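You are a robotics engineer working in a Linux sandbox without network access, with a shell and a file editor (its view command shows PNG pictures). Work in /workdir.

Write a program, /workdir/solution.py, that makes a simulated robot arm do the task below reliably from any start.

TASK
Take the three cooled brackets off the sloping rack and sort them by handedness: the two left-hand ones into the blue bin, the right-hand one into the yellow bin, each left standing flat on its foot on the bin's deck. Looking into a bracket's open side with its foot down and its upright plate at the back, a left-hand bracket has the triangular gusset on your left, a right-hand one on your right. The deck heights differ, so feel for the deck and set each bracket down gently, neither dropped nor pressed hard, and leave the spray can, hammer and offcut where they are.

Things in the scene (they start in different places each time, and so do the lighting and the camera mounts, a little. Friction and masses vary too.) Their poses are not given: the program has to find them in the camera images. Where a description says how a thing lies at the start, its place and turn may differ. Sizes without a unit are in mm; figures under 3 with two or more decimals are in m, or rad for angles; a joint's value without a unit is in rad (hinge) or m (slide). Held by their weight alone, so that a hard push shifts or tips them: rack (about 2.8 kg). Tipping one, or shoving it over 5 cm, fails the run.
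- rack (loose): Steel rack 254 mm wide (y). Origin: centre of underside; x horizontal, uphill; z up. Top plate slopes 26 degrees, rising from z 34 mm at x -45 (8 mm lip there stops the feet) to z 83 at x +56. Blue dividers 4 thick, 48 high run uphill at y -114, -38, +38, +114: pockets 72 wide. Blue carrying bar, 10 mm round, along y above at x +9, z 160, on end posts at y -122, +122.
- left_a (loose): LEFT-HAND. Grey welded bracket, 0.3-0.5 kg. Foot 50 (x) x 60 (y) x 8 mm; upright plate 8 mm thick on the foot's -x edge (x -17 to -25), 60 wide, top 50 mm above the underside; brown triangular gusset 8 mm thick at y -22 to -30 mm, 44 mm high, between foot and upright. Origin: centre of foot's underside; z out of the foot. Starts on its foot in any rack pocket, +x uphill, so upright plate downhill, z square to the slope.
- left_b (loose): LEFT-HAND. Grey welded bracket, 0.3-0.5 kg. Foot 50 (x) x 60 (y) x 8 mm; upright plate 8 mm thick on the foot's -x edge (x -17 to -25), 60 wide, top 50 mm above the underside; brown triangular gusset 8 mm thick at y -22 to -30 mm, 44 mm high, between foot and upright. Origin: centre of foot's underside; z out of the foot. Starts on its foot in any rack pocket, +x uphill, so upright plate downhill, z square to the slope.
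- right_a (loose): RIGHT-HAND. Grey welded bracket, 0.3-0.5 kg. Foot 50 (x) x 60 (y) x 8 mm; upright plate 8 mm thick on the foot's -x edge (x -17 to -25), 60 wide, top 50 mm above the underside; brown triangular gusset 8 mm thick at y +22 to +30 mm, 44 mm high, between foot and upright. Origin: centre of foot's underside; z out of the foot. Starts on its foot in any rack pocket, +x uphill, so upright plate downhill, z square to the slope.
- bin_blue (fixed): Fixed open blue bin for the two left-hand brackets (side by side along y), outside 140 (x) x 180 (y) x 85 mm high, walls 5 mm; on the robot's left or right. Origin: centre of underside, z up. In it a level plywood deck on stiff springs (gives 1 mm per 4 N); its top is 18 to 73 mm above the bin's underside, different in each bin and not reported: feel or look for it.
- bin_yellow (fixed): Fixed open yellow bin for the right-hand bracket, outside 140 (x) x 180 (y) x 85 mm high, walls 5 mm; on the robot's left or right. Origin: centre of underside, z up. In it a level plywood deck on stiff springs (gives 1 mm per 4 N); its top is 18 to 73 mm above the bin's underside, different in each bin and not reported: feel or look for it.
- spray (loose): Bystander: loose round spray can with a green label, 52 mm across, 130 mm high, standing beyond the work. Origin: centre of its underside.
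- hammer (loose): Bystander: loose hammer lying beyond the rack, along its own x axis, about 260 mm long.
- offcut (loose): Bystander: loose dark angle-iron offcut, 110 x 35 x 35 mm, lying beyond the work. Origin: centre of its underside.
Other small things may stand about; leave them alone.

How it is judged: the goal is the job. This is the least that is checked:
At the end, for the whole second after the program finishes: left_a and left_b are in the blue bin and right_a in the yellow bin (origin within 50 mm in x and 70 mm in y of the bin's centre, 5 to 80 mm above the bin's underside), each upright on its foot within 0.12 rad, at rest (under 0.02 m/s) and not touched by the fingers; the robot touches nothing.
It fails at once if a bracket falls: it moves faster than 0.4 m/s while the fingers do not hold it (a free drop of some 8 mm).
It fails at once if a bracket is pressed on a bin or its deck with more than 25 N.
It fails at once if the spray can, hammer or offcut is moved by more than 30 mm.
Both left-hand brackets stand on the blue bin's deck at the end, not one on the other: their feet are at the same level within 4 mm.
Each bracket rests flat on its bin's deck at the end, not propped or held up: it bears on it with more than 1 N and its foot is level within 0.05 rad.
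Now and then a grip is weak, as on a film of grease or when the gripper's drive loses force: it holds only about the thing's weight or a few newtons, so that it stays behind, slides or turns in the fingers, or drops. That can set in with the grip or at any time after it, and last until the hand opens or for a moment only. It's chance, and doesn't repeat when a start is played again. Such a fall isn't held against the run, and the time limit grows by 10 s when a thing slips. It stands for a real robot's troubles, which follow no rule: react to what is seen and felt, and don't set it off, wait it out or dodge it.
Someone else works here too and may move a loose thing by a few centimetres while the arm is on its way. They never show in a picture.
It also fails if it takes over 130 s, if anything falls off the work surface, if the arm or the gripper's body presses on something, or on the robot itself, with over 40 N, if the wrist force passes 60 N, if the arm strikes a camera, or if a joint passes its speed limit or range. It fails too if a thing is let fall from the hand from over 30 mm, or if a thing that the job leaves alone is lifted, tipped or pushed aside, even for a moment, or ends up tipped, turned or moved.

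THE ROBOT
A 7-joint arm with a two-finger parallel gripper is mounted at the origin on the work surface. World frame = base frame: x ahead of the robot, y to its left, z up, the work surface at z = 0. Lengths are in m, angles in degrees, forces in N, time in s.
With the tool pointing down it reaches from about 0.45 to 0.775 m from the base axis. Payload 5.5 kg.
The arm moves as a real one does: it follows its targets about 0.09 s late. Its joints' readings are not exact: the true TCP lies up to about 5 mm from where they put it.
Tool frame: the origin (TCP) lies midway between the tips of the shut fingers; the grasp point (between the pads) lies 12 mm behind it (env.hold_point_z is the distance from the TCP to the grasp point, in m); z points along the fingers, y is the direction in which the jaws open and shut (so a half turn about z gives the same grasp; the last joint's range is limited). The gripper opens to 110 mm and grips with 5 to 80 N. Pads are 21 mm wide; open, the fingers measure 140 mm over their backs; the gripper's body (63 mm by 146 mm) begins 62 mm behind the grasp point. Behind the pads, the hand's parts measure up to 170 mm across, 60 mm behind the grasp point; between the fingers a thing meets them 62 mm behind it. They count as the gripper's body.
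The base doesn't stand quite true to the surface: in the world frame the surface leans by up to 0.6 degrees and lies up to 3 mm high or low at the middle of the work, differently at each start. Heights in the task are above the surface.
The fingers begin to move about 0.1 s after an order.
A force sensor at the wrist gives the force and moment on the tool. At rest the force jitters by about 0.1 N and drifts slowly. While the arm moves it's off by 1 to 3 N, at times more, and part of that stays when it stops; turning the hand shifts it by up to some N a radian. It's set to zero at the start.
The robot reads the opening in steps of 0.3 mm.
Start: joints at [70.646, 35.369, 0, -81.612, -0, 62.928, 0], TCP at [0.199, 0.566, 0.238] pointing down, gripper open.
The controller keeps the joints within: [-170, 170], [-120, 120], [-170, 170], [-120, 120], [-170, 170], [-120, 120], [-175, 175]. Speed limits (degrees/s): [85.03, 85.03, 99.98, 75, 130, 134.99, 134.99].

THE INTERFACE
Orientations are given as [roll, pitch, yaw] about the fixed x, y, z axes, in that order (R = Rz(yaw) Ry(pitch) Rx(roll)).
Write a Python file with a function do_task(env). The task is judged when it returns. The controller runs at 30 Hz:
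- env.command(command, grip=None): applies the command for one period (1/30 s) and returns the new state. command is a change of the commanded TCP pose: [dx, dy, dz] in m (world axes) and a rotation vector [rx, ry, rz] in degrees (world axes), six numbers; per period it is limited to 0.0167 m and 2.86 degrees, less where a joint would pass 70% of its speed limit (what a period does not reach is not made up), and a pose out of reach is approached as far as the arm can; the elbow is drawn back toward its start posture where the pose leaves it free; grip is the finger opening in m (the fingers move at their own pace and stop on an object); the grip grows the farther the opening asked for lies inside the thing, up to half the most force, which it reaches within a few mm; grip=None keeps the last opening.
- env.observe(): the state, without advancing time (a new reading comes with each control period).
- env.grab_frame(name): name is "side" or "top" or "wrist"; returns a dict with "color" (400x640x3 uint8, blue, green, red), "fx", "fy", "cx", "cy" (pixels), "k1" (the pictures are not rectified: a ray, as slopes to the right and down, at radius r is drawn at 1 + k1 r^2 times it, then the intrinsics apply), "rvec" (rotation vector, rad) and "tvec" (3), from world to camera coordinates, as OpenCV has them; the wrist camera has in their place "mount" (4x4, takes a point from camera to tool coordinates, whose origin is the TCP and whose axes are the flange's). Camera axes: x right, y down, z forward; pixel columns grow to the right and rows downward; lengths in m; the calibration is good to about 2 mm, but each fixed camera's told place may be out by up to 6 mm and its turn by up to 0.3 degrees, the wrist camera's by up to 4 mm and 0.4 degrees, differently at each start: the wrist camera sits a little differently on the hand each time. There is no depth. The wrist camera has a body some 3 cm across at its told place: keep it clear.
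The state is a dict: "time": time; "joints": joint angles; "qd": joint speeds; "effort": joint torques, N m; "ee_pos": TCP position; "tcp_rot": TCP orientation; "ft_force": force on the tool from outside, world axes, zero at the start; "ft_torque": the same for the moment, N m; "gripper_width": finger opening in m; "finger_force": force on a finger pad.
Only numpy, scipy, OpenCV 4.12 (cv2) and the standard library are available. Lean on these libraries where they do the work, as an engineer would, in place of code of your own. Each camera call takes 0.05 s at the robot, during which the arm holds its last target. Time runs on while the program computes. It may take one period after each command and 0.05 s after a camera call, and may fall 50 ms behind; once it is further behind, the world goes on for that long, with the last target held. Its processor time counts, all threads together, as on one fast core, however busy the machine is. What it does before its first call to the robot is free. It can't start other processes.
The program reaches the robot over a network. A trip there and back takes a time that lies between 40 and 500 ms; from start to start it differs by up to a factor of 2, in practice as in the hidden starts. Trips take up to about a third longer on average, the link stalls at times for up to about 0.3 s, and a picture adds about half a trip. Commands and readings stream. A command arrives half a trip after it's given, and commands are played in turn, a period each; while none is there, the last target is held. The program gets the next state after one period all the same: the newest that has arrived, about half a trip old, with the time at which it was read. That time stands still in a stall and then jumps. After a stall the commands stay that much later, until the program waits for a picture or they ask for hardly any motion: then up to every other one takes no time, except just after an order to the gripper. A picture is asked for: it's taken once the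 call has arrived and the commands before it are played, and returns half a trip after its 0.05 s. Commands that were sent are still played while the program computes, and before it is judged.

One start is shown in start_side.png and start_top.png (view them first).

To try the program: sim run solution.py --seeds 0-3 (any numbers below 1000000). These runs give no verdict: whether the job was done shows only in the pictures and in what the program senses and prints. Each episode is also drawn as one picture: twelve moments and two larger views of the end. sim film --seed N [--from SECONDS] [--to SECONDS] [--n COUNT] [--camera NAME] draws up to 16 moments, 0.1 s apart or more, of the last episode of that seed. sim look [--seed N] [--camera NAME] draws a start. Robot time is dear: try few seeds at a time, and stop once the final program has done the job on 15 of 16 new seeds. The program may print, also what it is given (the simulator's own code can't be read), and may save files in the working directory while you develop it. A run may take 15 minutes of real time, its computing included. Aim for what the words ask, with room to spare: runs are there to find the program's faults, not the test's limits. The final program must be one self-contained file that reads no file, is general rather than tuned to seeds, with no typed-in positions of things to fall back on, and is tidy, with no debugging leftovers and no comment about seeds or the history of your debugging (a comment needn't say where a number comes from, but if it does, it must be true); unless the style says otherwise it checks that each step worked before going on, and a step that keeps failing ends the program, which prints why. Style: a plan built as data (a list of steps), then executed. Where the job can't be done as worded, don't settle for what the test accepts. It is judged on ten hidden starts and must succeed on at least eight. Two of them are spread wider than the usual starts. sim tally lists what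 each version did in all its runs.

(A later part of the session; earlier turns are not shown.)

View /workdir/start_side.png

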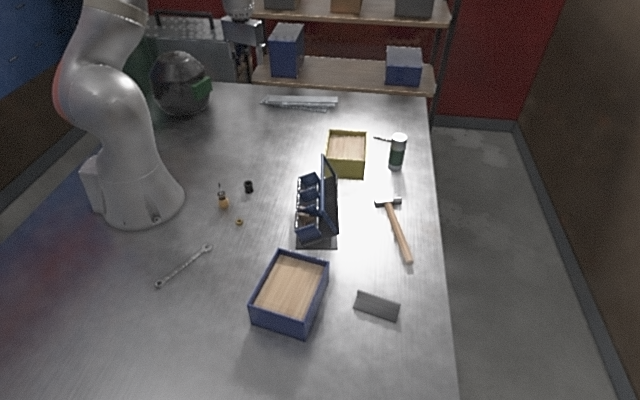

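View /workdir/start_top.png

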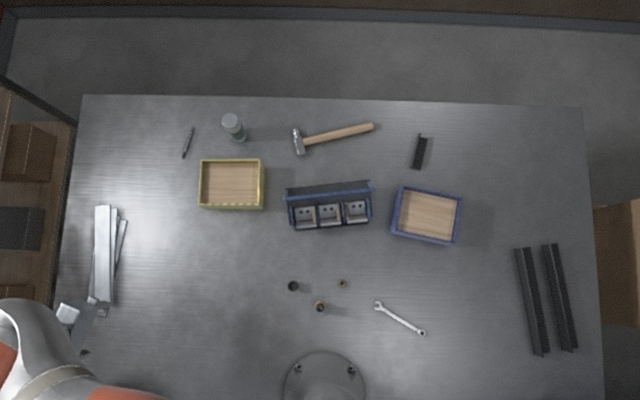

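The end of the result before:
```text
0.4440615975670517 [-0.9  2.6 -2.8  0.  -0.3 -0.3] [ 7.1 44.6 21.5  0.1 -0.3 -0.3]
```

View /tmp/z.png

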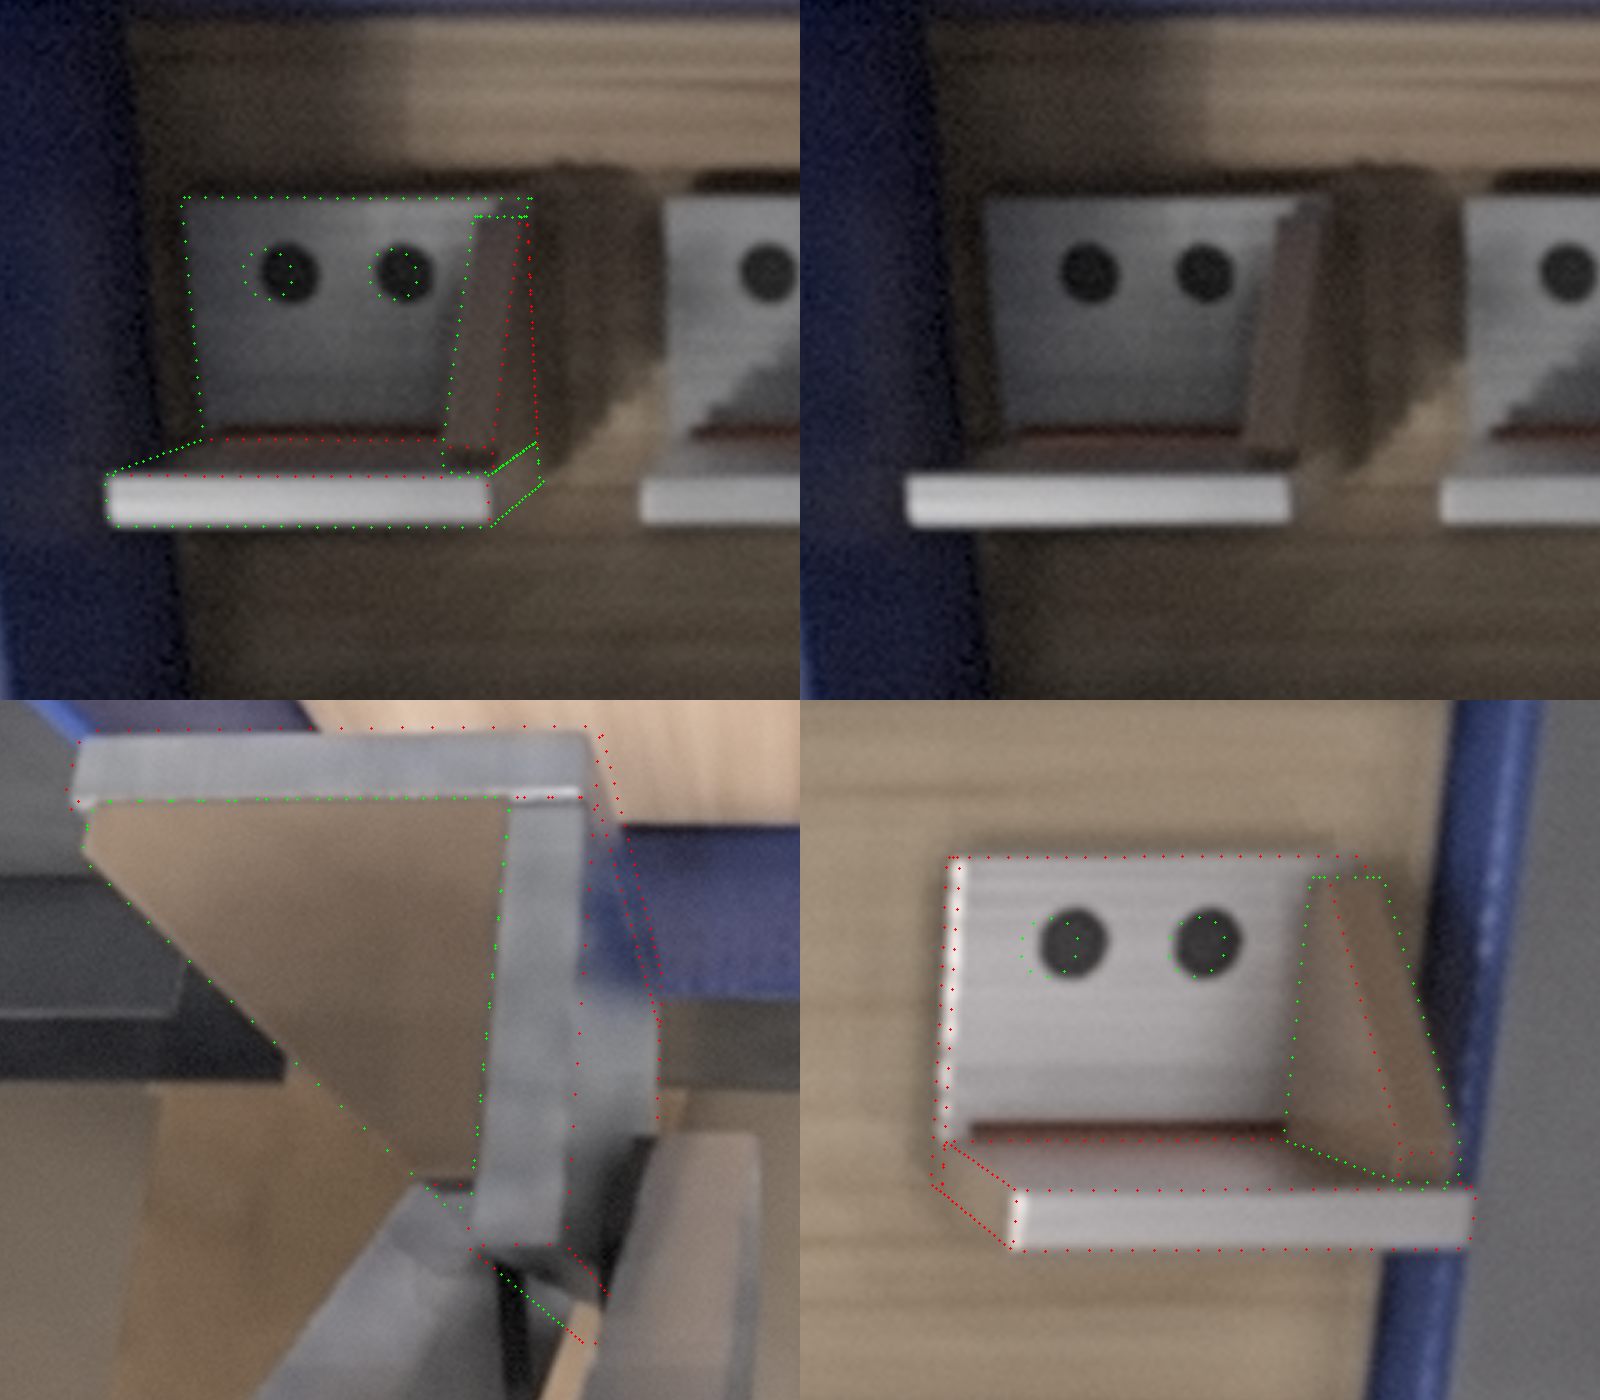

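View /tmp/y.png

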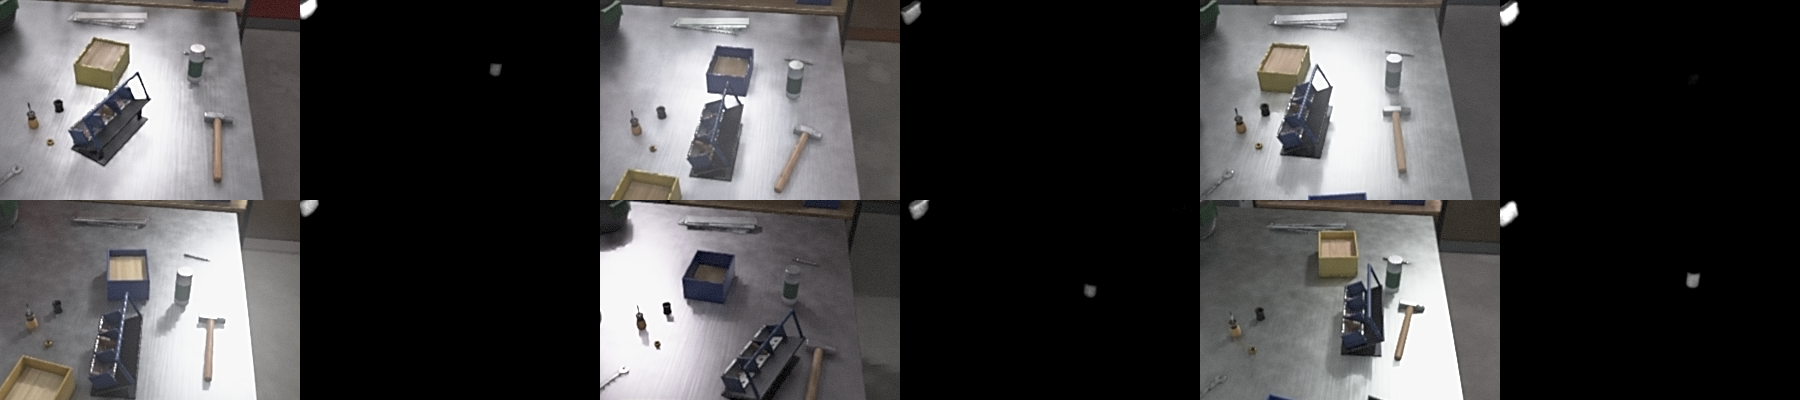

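```bash
cd /workdir/dev && python3 - <<'E'
s=open('part1.py').read()
s=s.replace('''        self.weight = np.where(self.painted, 1.0, 0.7)''','''        foreshortening = norm(np.cross(edges[:, 3:6] @ T[:3, :3].T, world - view.eye), axis=1) / length
        self.weight = np.where(self.painted, 1.0, 0.7) * foreshortening''')
open('part1.py','w').write(s)
E
sh mk.sh; cat > b3.py <<'E'
from b1 import *
from scipy.optimize import least_squares
def mk(side,p):
    hx,h1,h2,hr,gx,gz,gx2,gz2,wx,wy=p
    return Shape([Solid(box((-25,25),(-30,30),(0,8))),Solid(box((-25,-17),(-30,30),(8,50))),
     Solid([(x,side*y,z) for y in (22,30) for x,z in ((-17,8),(gx2,8),(gx2,gz2),(gx,gz),(-17,gz))],"brown"),
     Solid([(x,side*y,z) for y in (22,wy) for x,z in ((-17,8),(-17+wx,8),(-17,8+wx))],"brown")]+[Solid(rod((hx,side*y,4),(hx,side*y,8.1),hr),"dark") for y in (h1,h2)])
data={-1:[],1:[]}
for n in (0,4,5):
    r=load(n)
    for i,c,nm,T0,T,s,m in r['fits']:
        if nm in 'LR' and m in('verify','carry','approach') and s>.48:
            sc,v,H,tool=scene_at(r,i); o=H+([(RACK,sc.rack)] if m=='approach' else [])
            if m=='approach': o=H+[(RACK,[f for f in r['fits'] if f[0]==i and f[2]=='rack'][-1][4])]
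            data[1 if nm=='R' else -1].append([v,T,o])
for side in map(int,sys.argv[1:]):
    p=np.array([12,-13,7,5,-13,45,22,14,3,-26.]); D=data[side][:14]
    for it in range(3):
        sh=mk(side,p)
        for d in D: d[1]=locate([(d[0],sh,d[2])],d[1],grid(span(2,1),span(2,1),span(2,2)),1,(2,3,3,1,1,1))[0]
        f=lambda p:(lambda sh:np.mean([Outline(v,sh,T,o).scores(T[None])[0] for v,T,o in D]))(mk(side,p))
        for k in range(len(p)):
            c=[p+np.eye(len(p))[k]*d for d in(0,-1,-.5,.5,1)]; sc_=[f(x) for x in c]; p=c[np.argmax(sc_)]
        print(side,len(D),p,max(sc_))
E
python3 b3.py -1 & python3 b3.py 1 & python3 - <<'E'
from an import *
ims=[]
for n in range(6):
    r=load(n); t,s=View(r['frames'][0][1]),View(r['frames'][1][1])
    X,Y=np.meshgrid(np.arange(.42,.15,-.001),np.arange(.2,-.15,-.001),indexing='ij')
    a=sample(t.frame['color'],t.project(np.dstack([X,Y,0*X])))
    Z,X=np.meshgrid(np.arange(.2,-.07,-.001),np.arange(.15,.42,.001),indexing='ij')
    ims.append(np.hstack([a[:270],sample(s.frame['color'],s.project(np.dstack([X,0*X+.0,Z])))[:270]]))
sheet(ims,3)
E
wait
```

View /tmp/z.png

```text
1 6 [ 12.5 -14.    6.    4.5 -13.   45.   21.5  14.    3.  -27. ] 0.7101701999012237
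1 6 [ 12.  -15.    5.    5.5 -13.   45.   21.5  13.5   3.  -27. ] 0.766895119394691
1 6 [ 12.  -15.5   4.    5.  -13.   45.   21.5  13.    3.  -26. ] 0.7804608733633813
-1 14 [ 12.  -12.5   7.5   5.5 -14.   44.   21.5  13.5   2.5 -26.5] 0.7944145023847371
-1 14 [ 12.  -12.5   7.5   5.5 -14.5  44.   21.5  13.    2.5 -27. ] 0.8027072322773164
-1 14 [ 12.  -12.5   7.5   5.5 -14.5  44.   21.5  13.    2.5 -27. ] 0.8020686349005982
```

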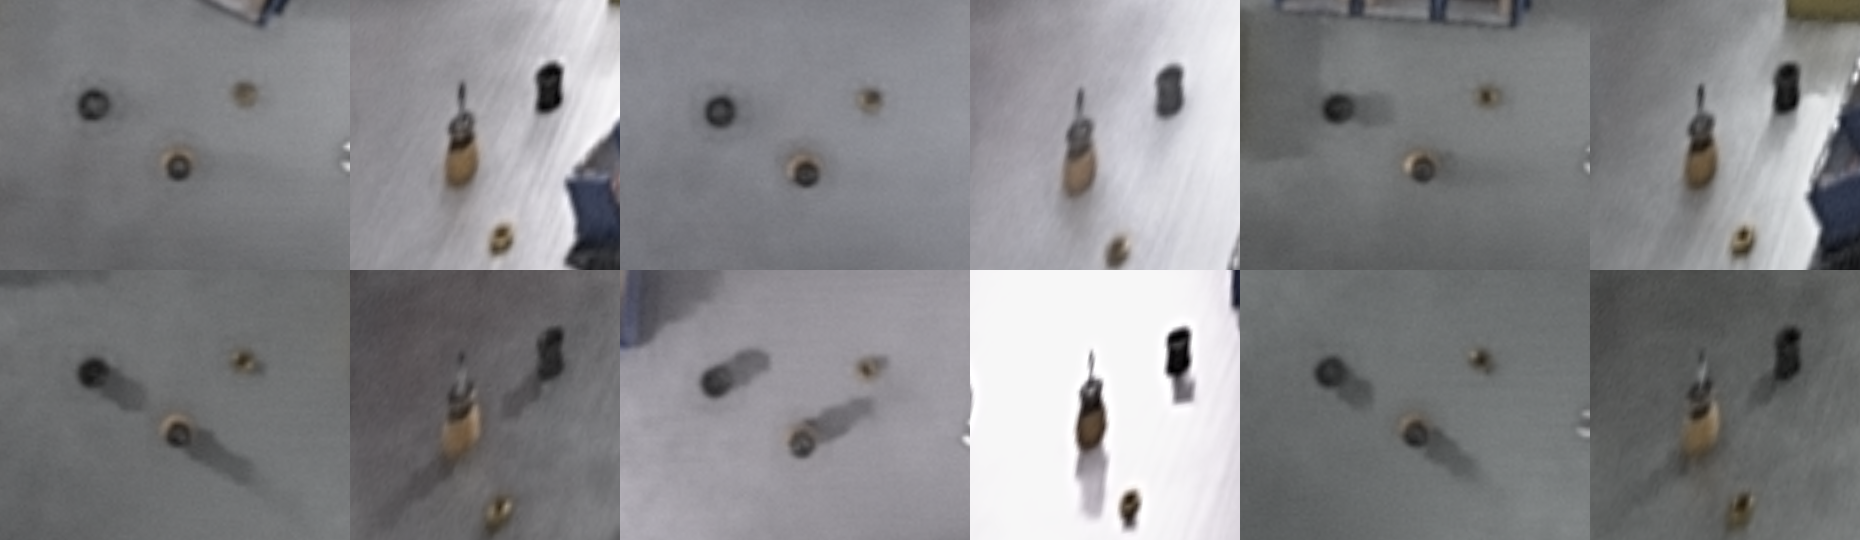

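```bash
cd /workdir/dev && python3 - <<'E'
def sub(s,a,b):
    assert s.count(a)==1,(s.count(a),a); return s.replace(a,b)
def between(s,a,b,new):
    i=s.index(a); j=s.index(b,i); return s[:i]+new+s[j:]
s=open('part1.py').read()
s=sub(s,"import itertools\n","import copy\nimport itertools\n")
s=sub(s,'''        self.edges = np.vstack(rows)
''','''        self.edges = np.vstack(rows)

    def moved(self, T):
        other, R = copy.copy(self), T[:3, :3].T
        other.vertices, other.planes = apply(T, self.vertices), self.planes @ inv(T)
        other.edges = np.hstack([apply(T, self.edges[:, :3]),
                                 *(self.edges[:, k:k + 3] @ R for k in (3, 6, 9)), self.edges[:, 12:]])
        return other
''')
s=between(s,"BRACKET = {side","BIN = {",'''HOLES = {LEFT: (-7.5, 12.5), RIGHT: (-15.5, 4.5)}   # y of the two holes in the foot
BRACKET = {side: Shape(
    [Solid(box((-25, 25), (-30, 30), (0, 8))),
     Solid(box((-25, -17), (-30, 30), (8, 50))),
     Solid([(x, side * y, z) for y in (22, 30)      # gusset
            for x, z in ((-17, 8), (21.5, 8), (21.5, 13), (-14, 44.5), (-17, 44.5))], "brown"),
     Solid([(x, side * y, z) for y in (-27, 22)     # weld bead
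            for x, z in ((-17, 8), (-14.3, 8), (-17, 10.7))], "brown")]
    + [Solid(rod((12, y, 4), (12, y, 8.1), 5.3), "dark") for y in HOLES[side]])
    for side in (LEFT, RIGHT)}
# The ways a bracket can lie on level ground: foot, back, either side, open face.
FACES = [pose((0, 0, height), rpy) @ pose((0, 0, -0.025)) for height, rpy in (
    (0.025, (0, 0, 0)), (0.025, (0, -90, 0)), (0.03, (90, 0, 0)), (0.03, (-90, 0, 0)), (0.006, (0, 135, 0)))]

''')
s=sub(s,"HOUSING = ",'''# The hand keeps out of the space low around the robot's base, where small tools stand.
KEEP_OUT = Shape([Solid(rod((0, 0, 0), (0, 0, height), radius, 16), spacing=30 * MM)
                  for radius, height in ((290, 105), (355, 45))])
HOUSING = ''')
s=sub(s,'''"green": np.clip((np.minimum(green, green - blue + 0.04) - 0.06) / 0.15, 0, 1)}''','''"green": np.clip(np.minimum(green, green - blue + 0.04) / 0.15, 0, 1)}''')
open('part1.py','w').write(s)

s=open('part2.py').read()
s=between(s,"def make_grasps","def lanes",'''def make_grasps(side):
    """Pinches of the upright plate, rolled sideways by various angles, and, for standing up
    a bracket that has fallen over, grips across its whole width."""
    grasps = []

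    def add(centre, lean, spin, thickness, cost):
        tool = pose(np.array(centre) * MM, lean) @ pose(rpy=(180, 0, spin)) @ pose(PAD_CENTRE * UP)
        if clearance(hand(thickness + 20), tool, [(BRACKET[side], np.eye(4))]) > 5 * MM:
            grasps.append(Grasp(tool, thickness, thickness + 20, cost))

    for roll, y, z, spin in itertools.product(span(65, 5), span(10, 5), (34, 38, 42, 45), (-90, 90)):
        add((-21, y, z), (roll, 0, 0), spin, 8,
            (roll / 25) ** 2 + ((y - 2 * side) / 8) ** 2 + ((z - 34) / 7) ** 2 + 3 * (z > 42))
    for roll, spin in itertools.product((50, 60, 75, 90), (-90, 90)):
        add((-21, -15 * side, 32), (roll * side, 0, 0), spin, 8, 6 + roll / 30)
    for pitch, (x, z), spin in itertools.product(np.arange(-150, 121, 7.5), ((-12, 18), (-7, 17), (-5, 20)), (0, 180)):
        add((x, 0, z), (0, pitch, 0), spin, 60, 25 + x + abs(abs(pitch) - 45) / 15)
    return grasps


''')
s=sub(s,"        self.bystanders = []\n","        self.bystanders = [(KEEP_OUT, np.eye(4))]\n")
s=sub(s,'''        nearest = min([self.rack, *self.bins.values()], key=lambda T: norm(T[:2, 3] - xy))
        return nearest[2, 3]
''','''        feet = np.array([T[:3, 3] for T in (self.rack, *self.bins.values())])
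        return np.average(feet[:, 2], weights=1 / (0.05 + norm(feet[:, :2] - xy, axis=1)))
''')
s=sub(s,'''    def bodies(self, *skip):
        """Everything as (shape, pose), but for the given brackets and shapes."""
        bodies = [(RACK, self.rack), (RACK_BASE, self.rack), *self.bystanders]
''','''    def bodies(self, skip=None):
        """The rack, bins, decks and brackets as (shape, pose), but for the given bracket."""
        bodies = [(RACK, self.rack), (RACK_BASE, self.rack)]
''')
s=sub(s,'''        bodies += [(b.shape, b.pose) for b in self.brackets
                   if b not in skip and b.where not in ("unknown", "hand")]
        return [body for body in bodies if body[0] not in skip]
''','''        return bodies + [(b.shape, b.pose) for b in self.brackets
                         if b is not skip and b.where not in ("unknown", "hand")]

    def obstacles(self, skip=None):
        return self.bodies(skip) + self.bystanders

    def loaded_rack(self):
        """The rack and the brackets seated in it as one shape."""
        return Shape(RACK.solids + [solid.moved(inv(self.rack) @ b.pose) for b in self.brackets
                                    if b.where == "rack" for solid in b.shape.solids])

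    def bin_at(self, point):
        for colour, T in self.bins.items():
            if (abs(apply(inv(T), point)[:2]) < (0.068, 0.088)).all():
                return colour
        return None

    def is_sorted(self, bracket):
        """Whether it stands flat on its bin's deck and leaves room for any that must follow."""
        if bracket.where != BIN_FOR[bracket.side]:
            return False
        x, y, z = abs(inv(self.deck(bracket.where)) @ bracket.pose)[:3, 3]
        more = any(b.side == bracket.side and b.where != bracket.where for b in self.brackets)
        return tilt(bracket.pose) < 2.5 and z < 0.006 and x < 0.046 and y < 0.066 and not (more and y < 0.03)
''')
s=s.replace("others = self.bodies(bracket)","others = self.obstacles(bracket)").replace("others = self.bodies()","others = self.obstacles()")
s=sub(s,"body[:, 2].min() > floor + 0.035","body[:, 2].min() > floor + 0.025")
s=between(s,"    def bin_places","    def plan_place",'''    def bin_places(self, bracket):
        colour = BIN_FOR[bracket.side]
        slots = (-0.042, 0.042, -0.047, 0.047) if bracket.side == LEFT else (0, -0.03, 0.03)
        deck = self.deck(colour)
        deck = pose(deck[:3, 3], (0, 0, heading(deck)))
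        return [(colour, deck @ pose((0, y, 0), (0, 0, yaw)) @ pose((x, 0, 0)))
                for x in (0.008, 0.022, -0.008) for yaw in (0, 180) for y in slots]

    def table_places(self, bracket, face=FACES[0]):
        """Free places on the table: near the bracket, and where the arm has reach to spare."""
        others = self.obstacles(bracket)
        spots = []
        for xy in sorted(self.free_spots, key=lambda xy: norm(xy - bracket.pose[:2, 3]) + 2 * abs(norm(xy) - 0.58)):
            spot = pose((*xy, self.table_height(xy)))
            if all(distance(spot, T) > 0.06 for T in spots) and clearance(CAN, spot, others) > 0.015:
                spots.append(spot)
            if len(spots) == 6:
                break
        return [("table", spot @ pose(rpy=(0, 0, yaw)) @ face)
                for spot in spots for yaw in (0, 30, -30, 60, -60, 90, -90, 120, -120, 150, -150, 180)]

''')
s=sub(s,"rise = np.linspace(0, 1, 4) * np.maximum(RIM + 0.03 - poses[:, 2, 3:], 0.05)",
 '''feet = apply(poses, bracket.shape.vertices)[..., 2].min(1, keepdims=True)
        in_bin = np.array([[where != "table"] for where, _ in places])
        rise = np.linspace(0, 1, 4) * np.maximum((RIM + 0.03 - feet) * in_bin, 0.055)''')
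s=between(s,"    def plan_transfer","    def route",'''    def plan_onward(self, bracket, margins=(8 * MM, 5 * MM, 3 * MM)):
        """Straight to the bin if possible, otherwise onto its foot on the table for a fresh grip."""
        bin_places, table_places = self.bin_places(bracket), self.table_places(bracket)
        for places, margin in [*itertools.product((bin_places, table_places), margins[:2]),
                               *itertools.product((bin_places, table_places), margins[2:])]:
            found = places and self.plan_pick(bracket, places, margin)
            if found:
                return found
        return None

    def plan_transfer(self, bracket):
        """A pick and a place.  A fallen bracket that cannot be stood up where it lies is first
        moved, on the same face, to where it can be."""
        found = self.plan_onward(bracket)
        if not found and tilt(bracket.pose) > 45:
            face = max(FACES, key=lambda T: T[2, :3] @ bracket.pose[2, :3])
            for place in self.table_places(bracket, face)[:24]:
                found = self.plan_pick(bracket, [place], 3 * MM)
                start, bracket.pose = bracket.pose, place[1]
                onward = found and self.plan_pick(bracket, self.table_places(bracket), 8 * MM)
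                bracket.pose = start
                if onward:
                    return found
            found = None
        if not found:
            raise StepFailed("no grasp is both within reach and clear of obstacles")
        return found

''')
s=sub(s,"(8 * MM, 5 * MM, 3 * MM)):","):").replace("def plan_onward(self, bracket, margins=):","def plan_onward(self, bracket):")
s=between(s,"        for places, margin in [*itertools","            found = places and",'''        for places, margin in ((bin_places, 8), (bin_places, 5), (table_places, 8), (table_places, 5),
                               (bin_places, 3), (table_places, 3)):
''')
s=sub(s,"found = places and self.plan_pick(bracket, places, margin)","found = places and self.plan_pick(bracket, places, margin * MM)")
s=sub(s,'''        grasps = self.grasps[bracket.side]
''','''        grasps = [grasp for grasp in self.grasps[bracket.side] if grasp.thickness == 8 or not seated]
''')
open('part2.py','w').write(s)

s=open('part3.py').read()
s=sub(s,"OPEN = 0.11\n","")
s=sub(s,"for opening in (OPEN, 0.04):","for opening in (arm.opening, 0.03):")
s=sub(s,"TOUCH_FORCE, MOST_FORCE = 5.0, 13.0","TOUCH_FORCE, MOST_FORCE = 5.0, 12.0")
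s=sub(s,"        self.touch_depth = 0.0\n","        self.searches = Counter()\n")
s=between(s,"        scene.rack = self.rack_from_above(top)","        table = sample(",'''        blank(paint["blue"], top, scene.bins["blue"], 0.08, 0.1, RIM)
        scene.rack, score = match_pattern(top, paint["blue"], RACK_PATTERN, span(60, 4))
        if score < 0.08:
            raise StepFailed("no rack in the overhead picture")

        green = sample(paint_maps(side)["green"], side.project(FLOOR_PLAN + 0.06 * UP))
        label = (cv2.blur(green, (9, 9)) - cv2.blur(green, (31, 31))) * (FLOOR_PLAN[..., 0] > 0.6)
        if label.max() > 0.05:
            scene.bystanders.append((CAN, pose(FLOOR_PLAN.reshape(-1, 3)[label.argmax()])))

''')
s=between(s,"    def rack_from_above","    def calibrate","")
s=sub(s,"hand open and pointing down, ","")
s=sub(s,"arm.move(self.scene.route(arm.target, goal, round(OPEN / MM)), grip=OPEN)","arm.move(self.scene.route(arm.target, goal, round(arm.opening / MM)))")
s=sub(s,"from T or a little farther out","from T or the nearest place in or out from it that is within reach")
s=between(s,"    def track_rack","    def look_at_rack",'''    def track_rack(self, view):
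        """Fit the rack, which may have been moved, to a wrist picture."""
        scene = self.scene
        sighting = [(view, scene.loaded_rack(), self.arm.in_view())]
        freedom = (20, 20, 5, 0.4, 0.4, 5)

        def near(T):
            return locate(sighting, T, grid(span(9, 3), span(9, 3), span(4, 4), rz=span(3, 1.5)), 2.5, freedom, 2)

        T, score = near(scene.rack)
        if score < 0.6:
            far, _ = locate(sighting, scene.rack, grid(span(64, 4), span(64, 4), rz=span(18, 3)), 4.0, freedom, 4)
            T, score = best((T, score), near(far))
        if score < 0.45:
            raise StepFailed("the rack does not match its picture")
        scene.move_rack(T)

    def fit_seated(self, view, side, pocket):
        others = self.arm.in_view() + [(RACK, self.scene.rack)]
        return locate([(view, BRACKET[side], others)], self.scene.rack @ pocket,
                      grid(y=span(6, 1.5)), 1.5, (1, 4, 0.7, 0.5, 0.5, 1))

''')
s=between(s,"            freedom = (1, 1, 0.7","            lane = bracket.pose @ self.pick.lane\n",'''                trials, freedom = grid(), (1, 1, 0.7, 0.5, 0.5, 0.7)
            else:
                trials, freedom = grid(span(6, 2), span(6, 2), span(6, 2)), (4, 4, 4, 1.5, 1.5, 1.5)
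            T, score = locate([(view, bracket.shape, arm.in_view() + scene.bodies(bracket))],
                              bracket.pose, trials, 2.0, freedom)
            if score > 0.45:
                bracket.pose = T
            elif bracket.where != "rack" and score < 0.3:
                raise StepFailed("it is not where it was")
''')
s=sub(s,'''            if norm(arm.force - free) > 12:
''','''            closing = arm.opening / MM < grasp.opening - 3
            if norm(arm.force - free) > (35 if closing else 12):
''')
s=sub(s,"self.grasp, self.origin, bracket.where = grasp, bracket.where, \"hand\"","self.grasp, bracket.where = grasp, \"hand\"")
s=between(s,"    def see_in_hand","    def carry",'''    def see_in_hand(self, bracket, gain):
        """Measure how the bracket sits in the fingers, if the picture supports that by `gain`
        over what was believed.  Returns how far it has turned."""
        arm = self.arm
        view = arm.look()
        self.keep_hold(bracket)
        others = arm.in_view() + self.scene.bodies()
        sighting = [(view, bracket.shape, others)]
        believed = Outline(view, bracket.shape, bracket.pose, others).scores(bracket.pose[None])[0]
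        held = pose(PAD_CENTRE * UP) @ inv(arm.tool) @ bracket.pose
        jaws = abs(self.grasp.tool[:3, 1]).round()      # it can only slide over the pads and turn on them
        near = inv(held) @ grid(x=span(6, 2), z=span(8, 2), ry=span(4, 4)) @ held
        T, score = locate(sighting, bracket.pose, near, 2.0, np.r_[4 - 3 * jaws, 1 + jaws], 2)
        if score < 0.55:
            far = inv(held) @ grid(x=span(21, 3), z=np.arange(-6, 30, 3), ry=span(70, 5)) @ held
            slipped, support = locate(sighting, bracket.pose, far, 3.0, np.r_[5 - 4 * jaws, 1 + 4 * jaws], 4)
            if support > score + 0.1:
                T, score = slipped, support
        if score < max(0.4, believed + gain):
            return 0.0
        turned = norm(turn(bracket.pose, T))
        self.grasp, bracket.pose = self.grasp._replace(tool=inv(T) @ arm.tool), T
        return turned

''')
s=sub(s,"            self.see_in_hand(bracket)\n","            self.see_in_hand(bracket, gain=0.0)\n")
s=sub(s,"if self.see_in_hand(bracket) > 5:","if self.see_in_hand(bracket, gain=0.15) > 5:")
s=between(s,"    def verify","# -----------------------------------------------------------------",'''    def verify(self, bracket):
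        """Check that the bracket stands where it was put; from the table it must be moved on."""
        scene = self.scene
        if bracket.where == "table":
            return transfer_steps(bracket)
        view = self.look_into_bin(bracket.where)
        T, score = locate([(view, bracket.shape, self.arm.in_view() + scene.bodies(bracket))], bracket.pose,
                          grid(span(10, 2), span(10, 2), rz=span(6, 3)), 1.5, (5, 5, 2, 1, 1, 5), starts=3)
        bracket.pose = T
        if score < 0.42 or not scene.is_sorted(bracket):
            raise StepFailed("it does not stand where it was put")
        self.log(f"{bracket.name} stands in the {bracket.where} bin")

    # Finding a bracket that was lost

    def search_pockets(self, view, bracket):
        scene = self.scene
        others = self.arm.in_view() + scene.bodies()
        empty = [scene.rack @ pocket for pocket in POCKETS if all(
            b.where != "rack" or distance(scene.rack @ pocket, b.pose) > 0.03 for b in scene.brackets)]
        trials = grid(np.arange(-8, 21, 2), span(6, 2), (0, 4, 8), ry=(0, 9), rz=span(8, 4))
        return [best(self.fit_seated(view, bracket.side, inv(scene.rack) @ T), (ajar[0], ajar[1] - 0.05))
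                for T in empty
                for ajar in [locate([(view, bracket.shape, others)], T, trials, 1.5, (3, 3, 2, 3, 3, 3), 2)]]

    def unexplained_spots(self, view, near):
        """Points on the table or a deck where the picture has edges that nothing known accounts for."""
        scene = self.scene
        busy = np.tanh(norm(np.dstack(view.gradients(1.0)), axis=2) / 0.2) ** 2
        for shape, T in self.arm.in_view() + scene.bodies():
            if shape in BIN.values() or shape is DECK:
                for pixel in view.project(Outline(view, shape, T, [], 2000).points, T):
                    cv2.circle(busy, tuple(np.rint(pixel).astype(int).tolist()), 5, 0, -1)
            else:
                for solid in shape.solids:
                    if apply(inv(view.camera) @ T, solid.vertices)[:, 2].min() > 0.01:
                        hull = cv2.convexHull(view.project(solid.vertices, T).astype(np.int32))
                        cv2.fillConvexPoly(busy, hull, 0)
                        cv2.polylines(busy, [hull], True, 0, 9)
        busy[HOUSING_ROW:] = 0
        points = grid(span(240, 8), span(240, 8))[:, :3, 3] + (*near[:2], 0)
        points[:, 2] = scene.table_height(near[:2])
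        for colour, T in scene.bins.items():
            points[(abs(apply(inv(T), points)[:, :2]) < (0.065, 0.085)).all(1), 2] = scene.deck(colour)[2, 3]
        pixels = view.project(points + 0.025 * UP)
        merit = (sample(cv2.GaussianBlur(busy, (0, 0), 22), pixels[None])[0] * view.contains(pixels)
                 / (1 + (norm(points - near, axis=1) / 0.25) ** 2))
        for _ in range(3):
            spot = points[merit.argmax()]
            merit[norm(points - spot, axis=1) < 0.05] = 0
            yield spot

    def search_level(self, view, bracket, spot):
        """The best fit of a bracket lying in any way near a spot."""
        shifts = grid(span(28, 4), span(28, 4))
        candidates = []
        for face, yaw in itertools.product(FACES, range(0, 360, 15)):
            T = pose(spot, (0, 0, yaw)) @ face
            scores = Outline(view, bracket.shape, T, [], 90).scores(shifts @ T, 2.2)
            candidates.append((shifts[scores.argmax()] @ T, scores.max()))
        sighting = [(view, bracket.shape, self.arm.in_view() + self.scene.bodies())]
        fits = []
        for T, _ in sorted(candidates, key=lambda fit: -fit[1])[:8]:
            centre = pose(apply(T, 0.025 * UP))
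            trials = inv(T) @ centre @ grid(span(4, 2), span(4, 2), rz=span(8, 4)) @ inv(centre) @ T
            upward = abs(T[2, :3])
            fits.append(locate(sighting, T, trials, 1.5, np.r_[4 - 2 * upward, 2 + 3 * upward]))
        return best(*fits)

    def find(self, bracket):
        """Look for a bracket around where it was last known; each new try looks somewhere else."""
        scene = self.scene
        last = bracket.pose[:3, 3]
        seated, bracket.where = bracket.where == "rack", "unknown"
        fits = []
        if seated or (abs(apply(inv(scene.rack), last)[:2]) < (0.12, 0.16)).all():
            fits = [(*fit, "rack") for fit in self.search_pockets(self.look_at_rack(), bracket)]
        for outward in (0, -0.11, 0.11):
            if fits and best(*fits)[1] > 0.55:
                break
            bearing = np.degrees(np.arctan2(last[1], last[0]))
            view = self.look_from(pose((*last[:2], 0), (0, 0, bearing)) @ pose((outward - 0.03, 0.025, 0.26), (180, 0, 180)))
            for spot in self.unexplained_spots(view, last):
                T, score = self.search_level(view, bracket, spot)
                fits.append((T, score, scene.bin_at(T[:3, 3]) or "table"))
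                if score > 0.55:
                    break
        T, score, where = best(*fits)
        if score < 0.47:
            raise StepFailed("cannot find it")
        bracket.pose, bracket.where = T, where
        self.log(f"found {bracket.name} ({where}), tilted {tilt(T):.0f} degrees")
        return [] if scene.is_sorted(bracket) else transfer_steps(bracket)


''')
s=sub(s,"        self.searches = Counter()\n","")
s=sub(s,'"""Look for a bracket around where it was last known; each new try looks somewhere else."""','"""Look for a bracket around where it was last known, and add the steps that it still needs."""')
s=sub(s,'[Step("find", bracket)] + transfer_steps(bracket) + rest','[Step("find", bracket)] + rest')
s=sub(s,"DECK_STIFFNESS = 4","HOUSING_ROW = 305                # wrist pictures show only the gripper below this row\nDECK_STIFFNESS = 4")
s=s.replace("TABLE_STIFFNESS = 15 / MM","TABLE_STIFFNESS = 20 / MM")
open('part3.py','w').write(s)
s=open('part1.py').read()
s=sub(s,"    return max(results, key=lambda result: result[1])","    return best(*results)")
s=sub(s,"def locate(",'''def best(*fits):
    return max(fits, key=lambda fit: fit[1])


def locate(''')
s=sub(s,"half, best = 34, (None, -np.inf)","half, fits = 34, []")
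s=sub(s,'''        if score.max() > best[1]:
            best = pose(FLOOR_PLAN.reshape(-1, 3)[score.argmax()], (0, 0, yaw)), score.max()
    return best
''','''        fits.append((pose(FLOOR_PLAN.reshape(-1, 3)[score.argmax()], (0, 0, yaw)), score.max()))
    return best(*fits)
''')
open('part1.py','w').write(s)
s=open('hooks.py').read()
s=s.replace("NAMES.get(id(sight[0][1]),'fingers')","NAMES.get(id(sight[0][1]),'fingers' if len(sight[0][1].solids)==4 else 'rack')").replace("self.scene.bystanders]","self.scene.bystanders[1:]]")
open('hooks.py','w').write(s)
s=open('b1.py').read()
s=between(s,"            o=H+[(b.shape","            print(n,i,m,nm,'%.2f -> %.2f'%(s,a[1]),show(inv(T0)@a[0]),'wide",'''            sc.move_rack(T0); sh=sc.loaded_rack(); near=lambda T:locate([(v,sh,H)],T,grid(span(9,3),span(9,3),span(4,4),rz=span(3,1.5)),2.5,(20,20,5,.4,.4,5),2)
            a=near(T0); off=T0@pose((.026,-.022,0),(0,0,5)); print('   wrong near %.2f %.2f'%(near(off)[1],near(T0@pose((0,.025,0)))[1]),end=' ')
            b=near(locate([(v,sh,H)],off,grid(span(64,4),span(64,4),rz=span(18,3)),4.0,(20,20,5,.4,.4,5),4)[0])
''').replace("2.0,(1,5,5,5,1,1))","2.0,(1,4,4,2,1,1),2)").replace("(5,5,3,1,1,5),2)","(5,5,2,1,1,5),3)")
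open('b1.py','w').write(s)
E
sh mk.sh; export OMP_NUM_THREADS=1 OPENBLAS_NUM_THREADS=1; for n in 0 2 4 5; do python3 b1.py $n > /tmp/o$n 2>&1 & done; wait; cat /tmp/o[0245]; python3 t5.py
```

```text
   wrong near 0.10 0.40 0 6 inspect_rack rack 0.73 -> 0.70 [-6.9  1.5  1.6  0.3  0.3  1.2] wide 0.70 [-7.2  1.7  1.6  0.5  0.4  1.2] 1.5s
       [0.73, 0.38] [ 0.   0.6 -0.   0.   0.1 -0. ]
       [0.37, 0.78] [ 0.2 -1.2  0.1 -0.1  0.1 -0. ]
       [0.82, 0.48] [ 0.   1.2 -0.  -0.1  0.1  0.2]
   wrong near 0.08 0.22 0 7 approach rack 0.66 -> 0.76 [-0.4 -0.4  1.9  0.2  0.1 -0.3] wide 0.76 [-0.5 -0.3  1.9  0.2  0.1 -0.3] 1.1s
0 8 carry L 0.63 -> 0.72 [ 0.  -1.6 -1.  -0.   0.3  0.4] alt 0.73 [ 0.  -2.  -1.3 -0.1  0.2  0.4] 237
0 9 lower L 0.65 -> 0.71 [ 0.2  0.3  0.3 -0.2  0.   0.3] alt 0.72 [ 0.2  0.1  0.2 -0.3  0.   0.4] 238
0 10 verify L 0.53 -> 0.71 [ 0.4  2.  -0.3 -0.   0.1  0.6] alt 0.30 [ 4.3  3.2  0.4 -0.1 -0.3 86.5] 326
   wrong near 0.06 0.26 0 11 approach rack 0.81 -> 0.78 [-1.7  0.1 -0.1 -0.   0.1 -0.1] wide 0.78 [-1.8  0.  -0.3  0.   0.2 -0.1] 0.9s
0 12 carry L 0.67 -> 0.84 [ 0.  -0.9 -1.6  0.3  0.4  0.2] alt 0.84 [ 0.  -0.9 -1.6  0.4  0.5  0.2] 215
0 13 lower L 0.68 -> 0.77 [ 0.2  0.9  1.7 -0.   0.1  0. ] alt 0.76 [ 0.2  1.   1.9  0.2 -0.1  0. ] 214
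0 14 verify L 0.50 -> 0.74 [ 0.6  2.1  0.   0.1 -0.1 -0.4] alt 0.23 [ 3.9  3.1 -0.1 -0.1 -0.1 86.8] 283
   wrong near 0.05 0.30 0 15 approach rack 0.67 -> 0.77 [-0.6  1.4  1.1  0.2  0.1  0.6] wide 0.77 [-0.5  1.3  1.1  0.2 -0.   0.7] 1.1s
0 16 carry R 0.58 -> 0.67 [-0.1 -2.  -2.   0.4  0.1  0. ] alt 0.66 [-0.1 -2.3 -2.3  0.4 -0.1  0.1] 240
0 17 lower R 0.52 -> 0.61 [ 0.1 -0.1  0.9  0.2  0.2 -0.1] alt 0.61 [ 0.1 -0.   0.9  0.3  0.2 -0.1] 238
0 18 verify R 0.58 -> 0.77 [ 0.1  1.6 -0.5  0.2  0.3 -0.5] alt 0.44 [-3.6 -3.6 -0.2  0.3 -0.4 84.4] 326
   wrong near -0.03 0.50 2 6 inspect_rack rack 0.77 -> 0.74 [-1.1  4.4 -0.2  0.2  0.1  0. ] wide 0.74 [-1.1  4.6 -0.1  0.4  0.1  0. ] 1.5s
       [0.79, 0.44] [ 0.1  0.2 -0.1  0.   0.1 -0.2]
       [0.55, 0.8] [ 0.2  0.5  0.1 -0.1  0.1 -0.1]
       [0.83, 0.52] [-0.  -0.1 -0.1 -0.   0.1  0.2]
   wrong near 0.18 0.35 2 7 approach rack 0.45 -> 0.68 [ 1.6 -0.8  2.3  0.1 -0.1 -0. ] wide 0.67 [ 1.7 -0.4  2.3  0.2 -0.  -0.1] 1.0s
   wrong near 0.06 0.36 2 9 find rack 0.88 -> 0.84 [2.  2.2 0.2 0.  0.1 1.6] wide 0.83 [2.  2.3 0.  0.1 0.1 1.6] 1.2s
       [0.79, 0.48] [ 0.   0.  -0.1  0.   0.1 -0.2]
       [0.56, 0.82] [ 0.2  0.5  0.  -0.1  0.1 -0.1]
       [0.82, 0.52] [ 0.1 -0.1 -0.2 -0.1  0.1  0. ]
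   wrong near 0.20 0.44 2 10 approach rack 0.41 -> 0.66 [ 1.9 -0.2  2.2 -0.  -0.1 -0.1] wide 0.68 [ 1.8 -0.2  2.4  0.  -0.1 -0.1] 0.8s
2 11 carry L 0.65 -> 0.55 [-0.3 -1.7  0.3  3.5 -0.9 -0.8] alt 0.60 [-0.6 -2.7  3.4  7.9 -0.8 -0.8] 230
2 12 lower L 0.29 -> 0.40 [ 0.1  3.5  2.6  3.1  0.4 -0. ] alt 0.44 [ 0.2 -0.2  0.1 -2.   0.1 -0.1] 102
2 13 carry L 0.29 -> 0.16 [-0.3 -6.8  1.1  0.   0.   0.1] alt 0.54 [  0.2   6.1 -10.7  17.3   0.1   0.3] 183
2 14 lower L 0.24 -> 0.33 [ 0.1  2.2  5.   3.6 -0.2 -0.2] alt 0.35 [-0.   1.5  5.4  4.1 -0.3 -0.3] 89
2 15 carry L 0.36 -> 0.17 [-0.1 -6.7  7.6 -4.1 -0.   0.5] alt 0.57 [-0.7  1.3 -5.6 25.6 -0.3 -0.7] 183
2 16 lower L 0.27 -> 0.34 [-0.   0.1  3.3 -0.1  0.1 -0.1] alt 0.40 [ 0.   1.6  6.1  4.4 -0.3 -0.2] 92
   wrong near 0.02 0.42 4 6 inspect_rack rack 0.52 -> 0.60 [-0.8  6.3  0.9  0.1  0.1  0.1] wide 0.60 [-1.   6.4  1.   0.2  0.2  0.1] 1.5s
       [0.78, 0.57] [-0.3 -2.8  0.1  0.   0.1  0.2]
       [0.65, 0.84] [-0.6  1.9  0.2 -0.1  0.  -0.1]
       [0.76, 0.44] [-0.8  1.8  0.2 -0.1  0.1 -0.1]
   wrong near 0.05 0.33 4 7 approach rack 0.74 -> 0.84 [ 0.6 -1.2  1.2  0.   0.2 -0. ] wide 0.84 [ 0.5 -1.3  1.  -0.   0.3 -0.1] 1.2s
4 8 carry L 0.63 -> 0.74 [ 0.2 -0.6 -0.9  0.6 -0.1  0.4] alt 0.75 [ 0.2 -1.7 -2.  -1.3 -0.2  0.5] 219
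4 9 lower L 0.61 -> 0.67 [ 0.4  0.5  1.7 -0.9  0.2  0.3] alt 0.66 [ 0.4  0.3  1.4 -0.9  0.1  0.4] 218
4 10 verify L 0.49 -> 0.76 [-0.6  2.2 -0.2 -0.1 -0.2 -0. ] alt 0.25 [ 6.6  0.1  0.7 -0.1 -0.3 91.5] 256
   wrong near 0.18 0.23 4 11 approach rack 0.78 -> 0.81 [-0.4 -0.2 -0.9 -0.1  0.1 -0.1] wide 0.82 [-0.4 -0.3 -0.8 -0.1  0.1 -0.1] 0.7s
4 12 carry L 0.61 -> 0.77 [ 0.1 -0.2 -0.5 -0.7  0.5 -0.2] alt 0.77 [ 0.1 -0.2 -0.6 -0.7  0.5 -0.2] 214
4 13 lower L 0.63 -> 0.73 [ 0.4 -0.3  1.  -1.8 -0.1  0. ] alt 0.70 [ 0.3  0.5  2.  -0.   0.2 -0.2] 171
4 14 verify L 0.36 -> 0.54 [-0.5  1.6 -0.5 -0.3 -0.2 -0.1] alt 0.36 [ 1.7  2.5  0.1 -0.2 -0.4 81.8] 320
   wrong near 0.02 0.27 4 16 find rack 0.52 -> 0.70 [-0.   1.5 -0.3  0.1 -0.2  0.2] wide 0.70 [ 0.1  1.6 -0.3  0.3 -0.3  0.2] 0.9s
       [0.22, 0.25] [-0.6  1.9  0.2 -0.1 -0.  -0.1]
       [0.65, 0.86] [-0.3  1.9 -0.  -0.   0.2 -0. ]
       [0.14, 0.17] [ 0.5 -3.  -0.2  0.   0.  -0. ]
   wrong near 0.04 0.28 4 18 find rack 0.54 -> 0.69 [-0.3  0.3  0.3  0.1 -0.2  0.6] wide 0.69 [-0.3  0.4  0.2  0.2 -0.1  0.7] 1.1s
       [0.21, 0.24] [-0.3  2.1  0.1 -0.  -0.  -0.1]
       [0.62, 0.83] [-0.3  2.   0.1 -0.  -0.  -0.2]
       [0.15, 0.17] [ 1.1 -3.  -0.3  0.   0.   0. ]
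   wrong near 0.04 0.28 4 20 find rack 0.55 -> 0.71 [-0.   0.1 -0.1  0.1 -0.   0.1] wide 0.71 [-0.   0.1 -0.1  0.1 -0.   0.1] 1.1s
       [0.21, 0.25] [ 0.1  2.7 -0.1  0.  -0.  -0. ]
       [0.64, 0.85] [-0.3  1.9  0.  -0.1  0.1 -0.2]
       [0.12, 0.15] [ 0.4 -2.9 -0.2  0.   0.  -0.1]
   wrong near 0.13 0.50 5 6 inspect_rack rack 0.75 -> 0.73 [-9.6  2.9 -0.2  0.   0.2  1.8] wide 0.73 [-9.8  3.  -0.1  0.   0.2  1.8] 1.5s
       [0.48, 0.76] [-0.   2.6 -0.1 -0.   0.  -0.4]
       [0.79, 0.51] [ 0.   1.6 -0.   0.   0.1  0. ]
       [0.8, 0.47] [ 0.1  1.8 -0.1 -0.1  0.2  0.1]
   wrong near 0.07 0.38 5 7 approach rack 0.88 -> 0.79 [-4.2  2.7  3.9  0.4  0.2  0.6] wide 0.80 [-4.2  3.2  4.   0.7  0.2  0.7] 1.2s
5 8 carry R 0.54 -> 0.67 [ 0.1 -1.5 -0.5 -0.4  0.1 -0.3] alt 0.68 [ 0.1 -1.6 -0.6 -0.4  0.1 -0.3] 242
5 9 lower R 0.56 -> 0.67 [ 0.2 -0.   1.1 -0.5 -0.2 -0.3] alt 0.67 [ 0.2  0.   1.2 -0.5 -0.2 -0.3] 242
5 10 verify R 0.57 -> 0.76 [ 1.  -0.   0.1 -0.   0.1 -0.6] alt 0.47 [-4.1 -8.9 -0.   0.   0.8 89.4] 302
   wrong near 0.07 0.28 5 11 approach rack 0.78 -> 0.71 [-4.7  1.3  2.3 -0.  -0.  -0. ] wide 0.73 [-4.6  1.4  2.3 -0.  -0.   0.1] 0.7s
5 12 carry L 0.64 -> 0.77 [ 0.1 -1.6 -0.9 -0.8  0.3  0. ] alt 0.77 [ 0.1 -1.7 -0.9 -0.9  0.3  0.1] 217
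5 13 lower L 0.60 -> 0.71 [0.  0.6 1.5 1.1 0.3 0.2] alt 0.73 [ 0.  -0.1  0.9 -0.9  0.2  0.4] 215
5 14 verify L 0.57 -> 0.75 [ 0.4 -0.2  0.2 -0.  -0.  -0.3] alt 0.25 [ 3.3  4.6  0.  -0.1 -0.1 89.3] 302
   wrong near 0.09 0.36 5 15 approach rack 0.78 -> 0.73 [-3.3  3.2  3.8  0.3 -0.1  1. ] wide 0.73 [-3.8  3.2  4.   0.3  0.   1.1] 1.1s
5 16 carry L 0.72 -> 0.82 [ 0.1 -1.3 -0.5  0.1  0.4  0.2] alt 0.82 [ 0.1 -1.3 -0.6  0.1  0.4  0.2] 218
5 17 lower L 0.44 -> 0.68 [ 0.2  0.4  0.9 -0.2  0.2 -0. ] alt 0.72 [ 0.2  0.2  0.6 -0.2  0.   0.1] 120
5 18 carry L 0.34 -> 0.23 [ 0.2  3.  -2.6  4.8 -0.4  0. ] alt 0.82 [ 0.5 25.5  0.5 31.   0.3  0.3] 163
5 19 lower L 0.45 -> 0.72 [ 0.3  0.3  0.6 -0.1 -0.1  0.2] alt 0.72 [ 0.3  0.3  0.6 -0.1 -0.   0.2] 121
5 20 carry L 0.43 -> 0.21 [ 0.3  3.4  1.6  3.1  0.1 -0.1] alt 0.82 [ 0.6 25.6  1.3 25.9  0.3  0.1] 161
5 21 lower L 0.43 -> 0.69 [ 0.3  0.5  0.9 -0.1  0.2 -0. ] alt 0.73 [ 0.3  0.2  0.5 -0.1 -0.   0.1] 120
2.055897763 848
0.66 0 0 0.018 [r15 t0 y0 z34 sw0 blue]1 0.1s [r-15 t0 y0 z34 sw0 yellow]2 0.1s [r-15 t0 y0 z34 sw0 blue]1 0.1s
0.66 0 0 0.05 [r15 t0 y0 z34 sw0 blue]1 0.1s [r-15 t0 y0 z34 sw0 yellow]2 0.1s [r-15 t0 y0 z34 sw0 blue]1 0.1s
0.7 0.1 30 0.018 [r-0 t0 y0 z34 sw0 blue]2 0.1s [r5 t0 y0 z34 sw0 yellow]1 0.1s [r5 t0 y-5 z34 sw0 blue]1 0.1s
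0.7 0.1 30 0.05 [r-0 t0 y0 z34 sw0 blue]2 0.1s [r5 t0 y0 z34 sw0 yellow]1 0.1s [r5 t0 y-5 z34 sw0 blue]1 0.1s
0.6 0 0 0.018 [r15 t0 y0 z34 sw0 blue]2 0.1s [r-15 t0 y0 z34 sw0 yellow]2 0.1s [r-15 t0 y0 z34 sw0 blue]1 0.1s
0.6 0 0 0.05 [r15 t0 y0 z34 sw0 blue]1 0.1s [r-15 t0 y0 z34 sw0 yellow]2 0.1s [r-15 t0 y0 z34 sw0 blue]1 0.1s
0.55 0 0 0.018 [r20 t0 y0 z34 sw6 blue]2 0.1s [r30 t0 y-5 z38 sw6 yellow]2 0.5s [r-20 t0 y0 z34 sw6 blue]2 0.1s
0.55 0 0 0.05 [r20 t0 y0 z34 sw6 blue]2 0.1s [r-30 t0 y0 z34 sw6 yellow]2 0.1s [r-20 t0 y0 z34 sw6 blue]1 0.1s
0.52 0 0 0.018 [r30 t0 y0 z38 sw6 blue]2 0.1s [r-35 t6 y5 z45 sw6 yellow]2 2.4s [r-25 t3 y5 z34 sw6 blue]1 0.3s
0.52 0 0 0.05 [r30 t0 y0 z38 sw6 blue]2 0.1s [r-40 t3 y-5 z34 sw6 yellow]2 0.2s [r-30 t0 y0 z34 sw6 blue]2 0.1s
0.5 0 0 0.018 [r35 t0 y0 z42 sw6 blue]2 0.3s [r40 t6 y-10 z42 sw12 yellow]2 2.8s [r-30 t6 y0 z42 sw6 blue]1 0.7s
0.5 0 0 0.05 [r35 t0 y0 z34 sw6 blue]2 0.1s [r-45 t3 y-5 z38 sw12 yellow]3 0.3s [r-35 t0 y0 z38 sw6 blue]2 0.1s
0.5 0.05 -27 0.018 [r-30 t0 y0 z38 sw0 blue]2 0.1s [r-15 t0 y0 z34 sw0 yellow]2 0.1s [r-0 t3 y0 z34 sw0 blue]1 0.2s
0.5 0.05 -27 0.05 [r-30 t0 y0 z38 sw0 blue]2 0.1s [r-15 t0 y0 z34 sw0 yellow]2 0.1s [r-0 t3 y0 z34 sw0 blue]1 0.2s
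0.5 -0.1 3 0.018 [r15 t0 y0 z34 sw0 blue]2 0.1s [r25 t3 y0 z34 sw6 yellow]2 0.1s [r40 t3 y5 z45 sw6 blue]2 1.2s
0.5 -0.1 3 0.05 [r15 t0 y0 z34 sw0 blue]2 0.1s [r25 t3 y0 z34 sw6 yellow]2 0.1s [r40 t3 y5 z34 sw6 blue]2 0.2s
0.48 0 0 0.018 [r35 t6 y0 z42 sw6 blue]2 0.8s [r45 t9 y-5 z45 sw6 yellow]2 2.8s [r-35 t6 y5 z45 sw6 blue]1 0.9s
0.48 0 0 0.05 [r40 t0 y5 z34 sw12 blue]2 0.1s [r-50 t3 y0 z45 sw18 yellow]2 0.4s [r-40 t0 y0 z42 sw6 blue]2 0.1s
0.48 0 20 0.018 [r15 t0 y0 z34 sw6 blue]2 0.1s [r30 t0 y-5 z38 sw0 yellow]2 0.3s [r40 t6 y0 z42 sw6 blue]2 1.2s
0.48 0 20 0.05 [r15 t0 y0 z34 sw6 blue]2 0.1s [r30 t0 y0 z38 sw6 yellow]2 0.1s [r45 t0 y0 z42 sw6 blue]2 0.1s
0.46 0.036 -3 0.018 [r55 t3 y5 z45 sw12 table]3 3.0s [r-45 t6 y-5 z38 sw12 table]2 2.2s [r-35 t0 y0 z42 sw6 blue]2 0.3s
0.46 0.036 -3 0.05 [r55 t3 y5 z45 sw12 blue]2 0.5s [r-45 t6 y-5 z38 sw12 yellow]2 0.3s [r-35 t0 y0 z38 sw0 blue]2 0.1s
0.46 0 0 0.018 [r40 t6 y0 z42 sw12 blue]3 2.0s [r55 t3 y0 z42 sw18 table]3 2.0s [r-40 t6 y5 z42 sw6 table]2 2.5s
0.46 0 0 0.05 [r45 t0 y5 z38 sw6 blue]2 0.1s [r55 t3 y0 z42 sw18 yellow]2 0.7s [r-40 t6 y5 z42 sw6 blue]2 0.3s
0.46 0.1 12 0.018 [r40 t6 y5 z45 sw6 blue]2 1.5s [r55 t3 y0 z42 sw12 table]3 3.4s FAIL no grasp i 11.9s
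0.46 0.1 12 0.05 [r40 t3 y5 z34 sw18 blue]2 0.2s [r55 t3 y0 z42 sw12 yellow]2 0.7s FAIL no grasp i 16.4s
0.44 0 0 0.018 [r45 t9 y5 z45 sw6 blue]2 1.9s [r55 t9 y-5 z42 sw18 table]3 3.8s [r-45 t6 y0 z45 sw12 table]2 1.9s
0.44 0 0 0.05 [r50 t0 y5 z42 sw6 blue]2 0.2s [r60 t6 y0 z45 sw12 yellow]2 0.8s [r-45 t6 y0 z45 sw12 blue]2 0.6s
0.44 0 25 0.018 [r20 t0 y0 z34 sw0 blue]2 0.1s [r30 t6 y-5 z38 sw6 yellow]2 0.6s [r55 t6 y0 z42 sw0 table]3 1.9s
0.44 0 25 0.05 [r20 t0 y0 z34 sw0 blue]2 0.2s [r35 t0 y0 z38 sw0 yellow]2 0.1s [r45 t9 y0 z38 sw12 blue]2 0.6s
0.42 0 0 0.018 [r50 t6 y5 z42 sw12 table]3 1.6s FAIL no grasp i 1.6s [r-45 t9 y10 z45 sw12 table]2 1.8s
0.42 0 0 0.05 [r50 t6 y5 z42 sw12 blue]2 0.4s FAIL no grasp i 1.3s [r-45 t9 y10 z45 sw12 blue]2 1.0s
```

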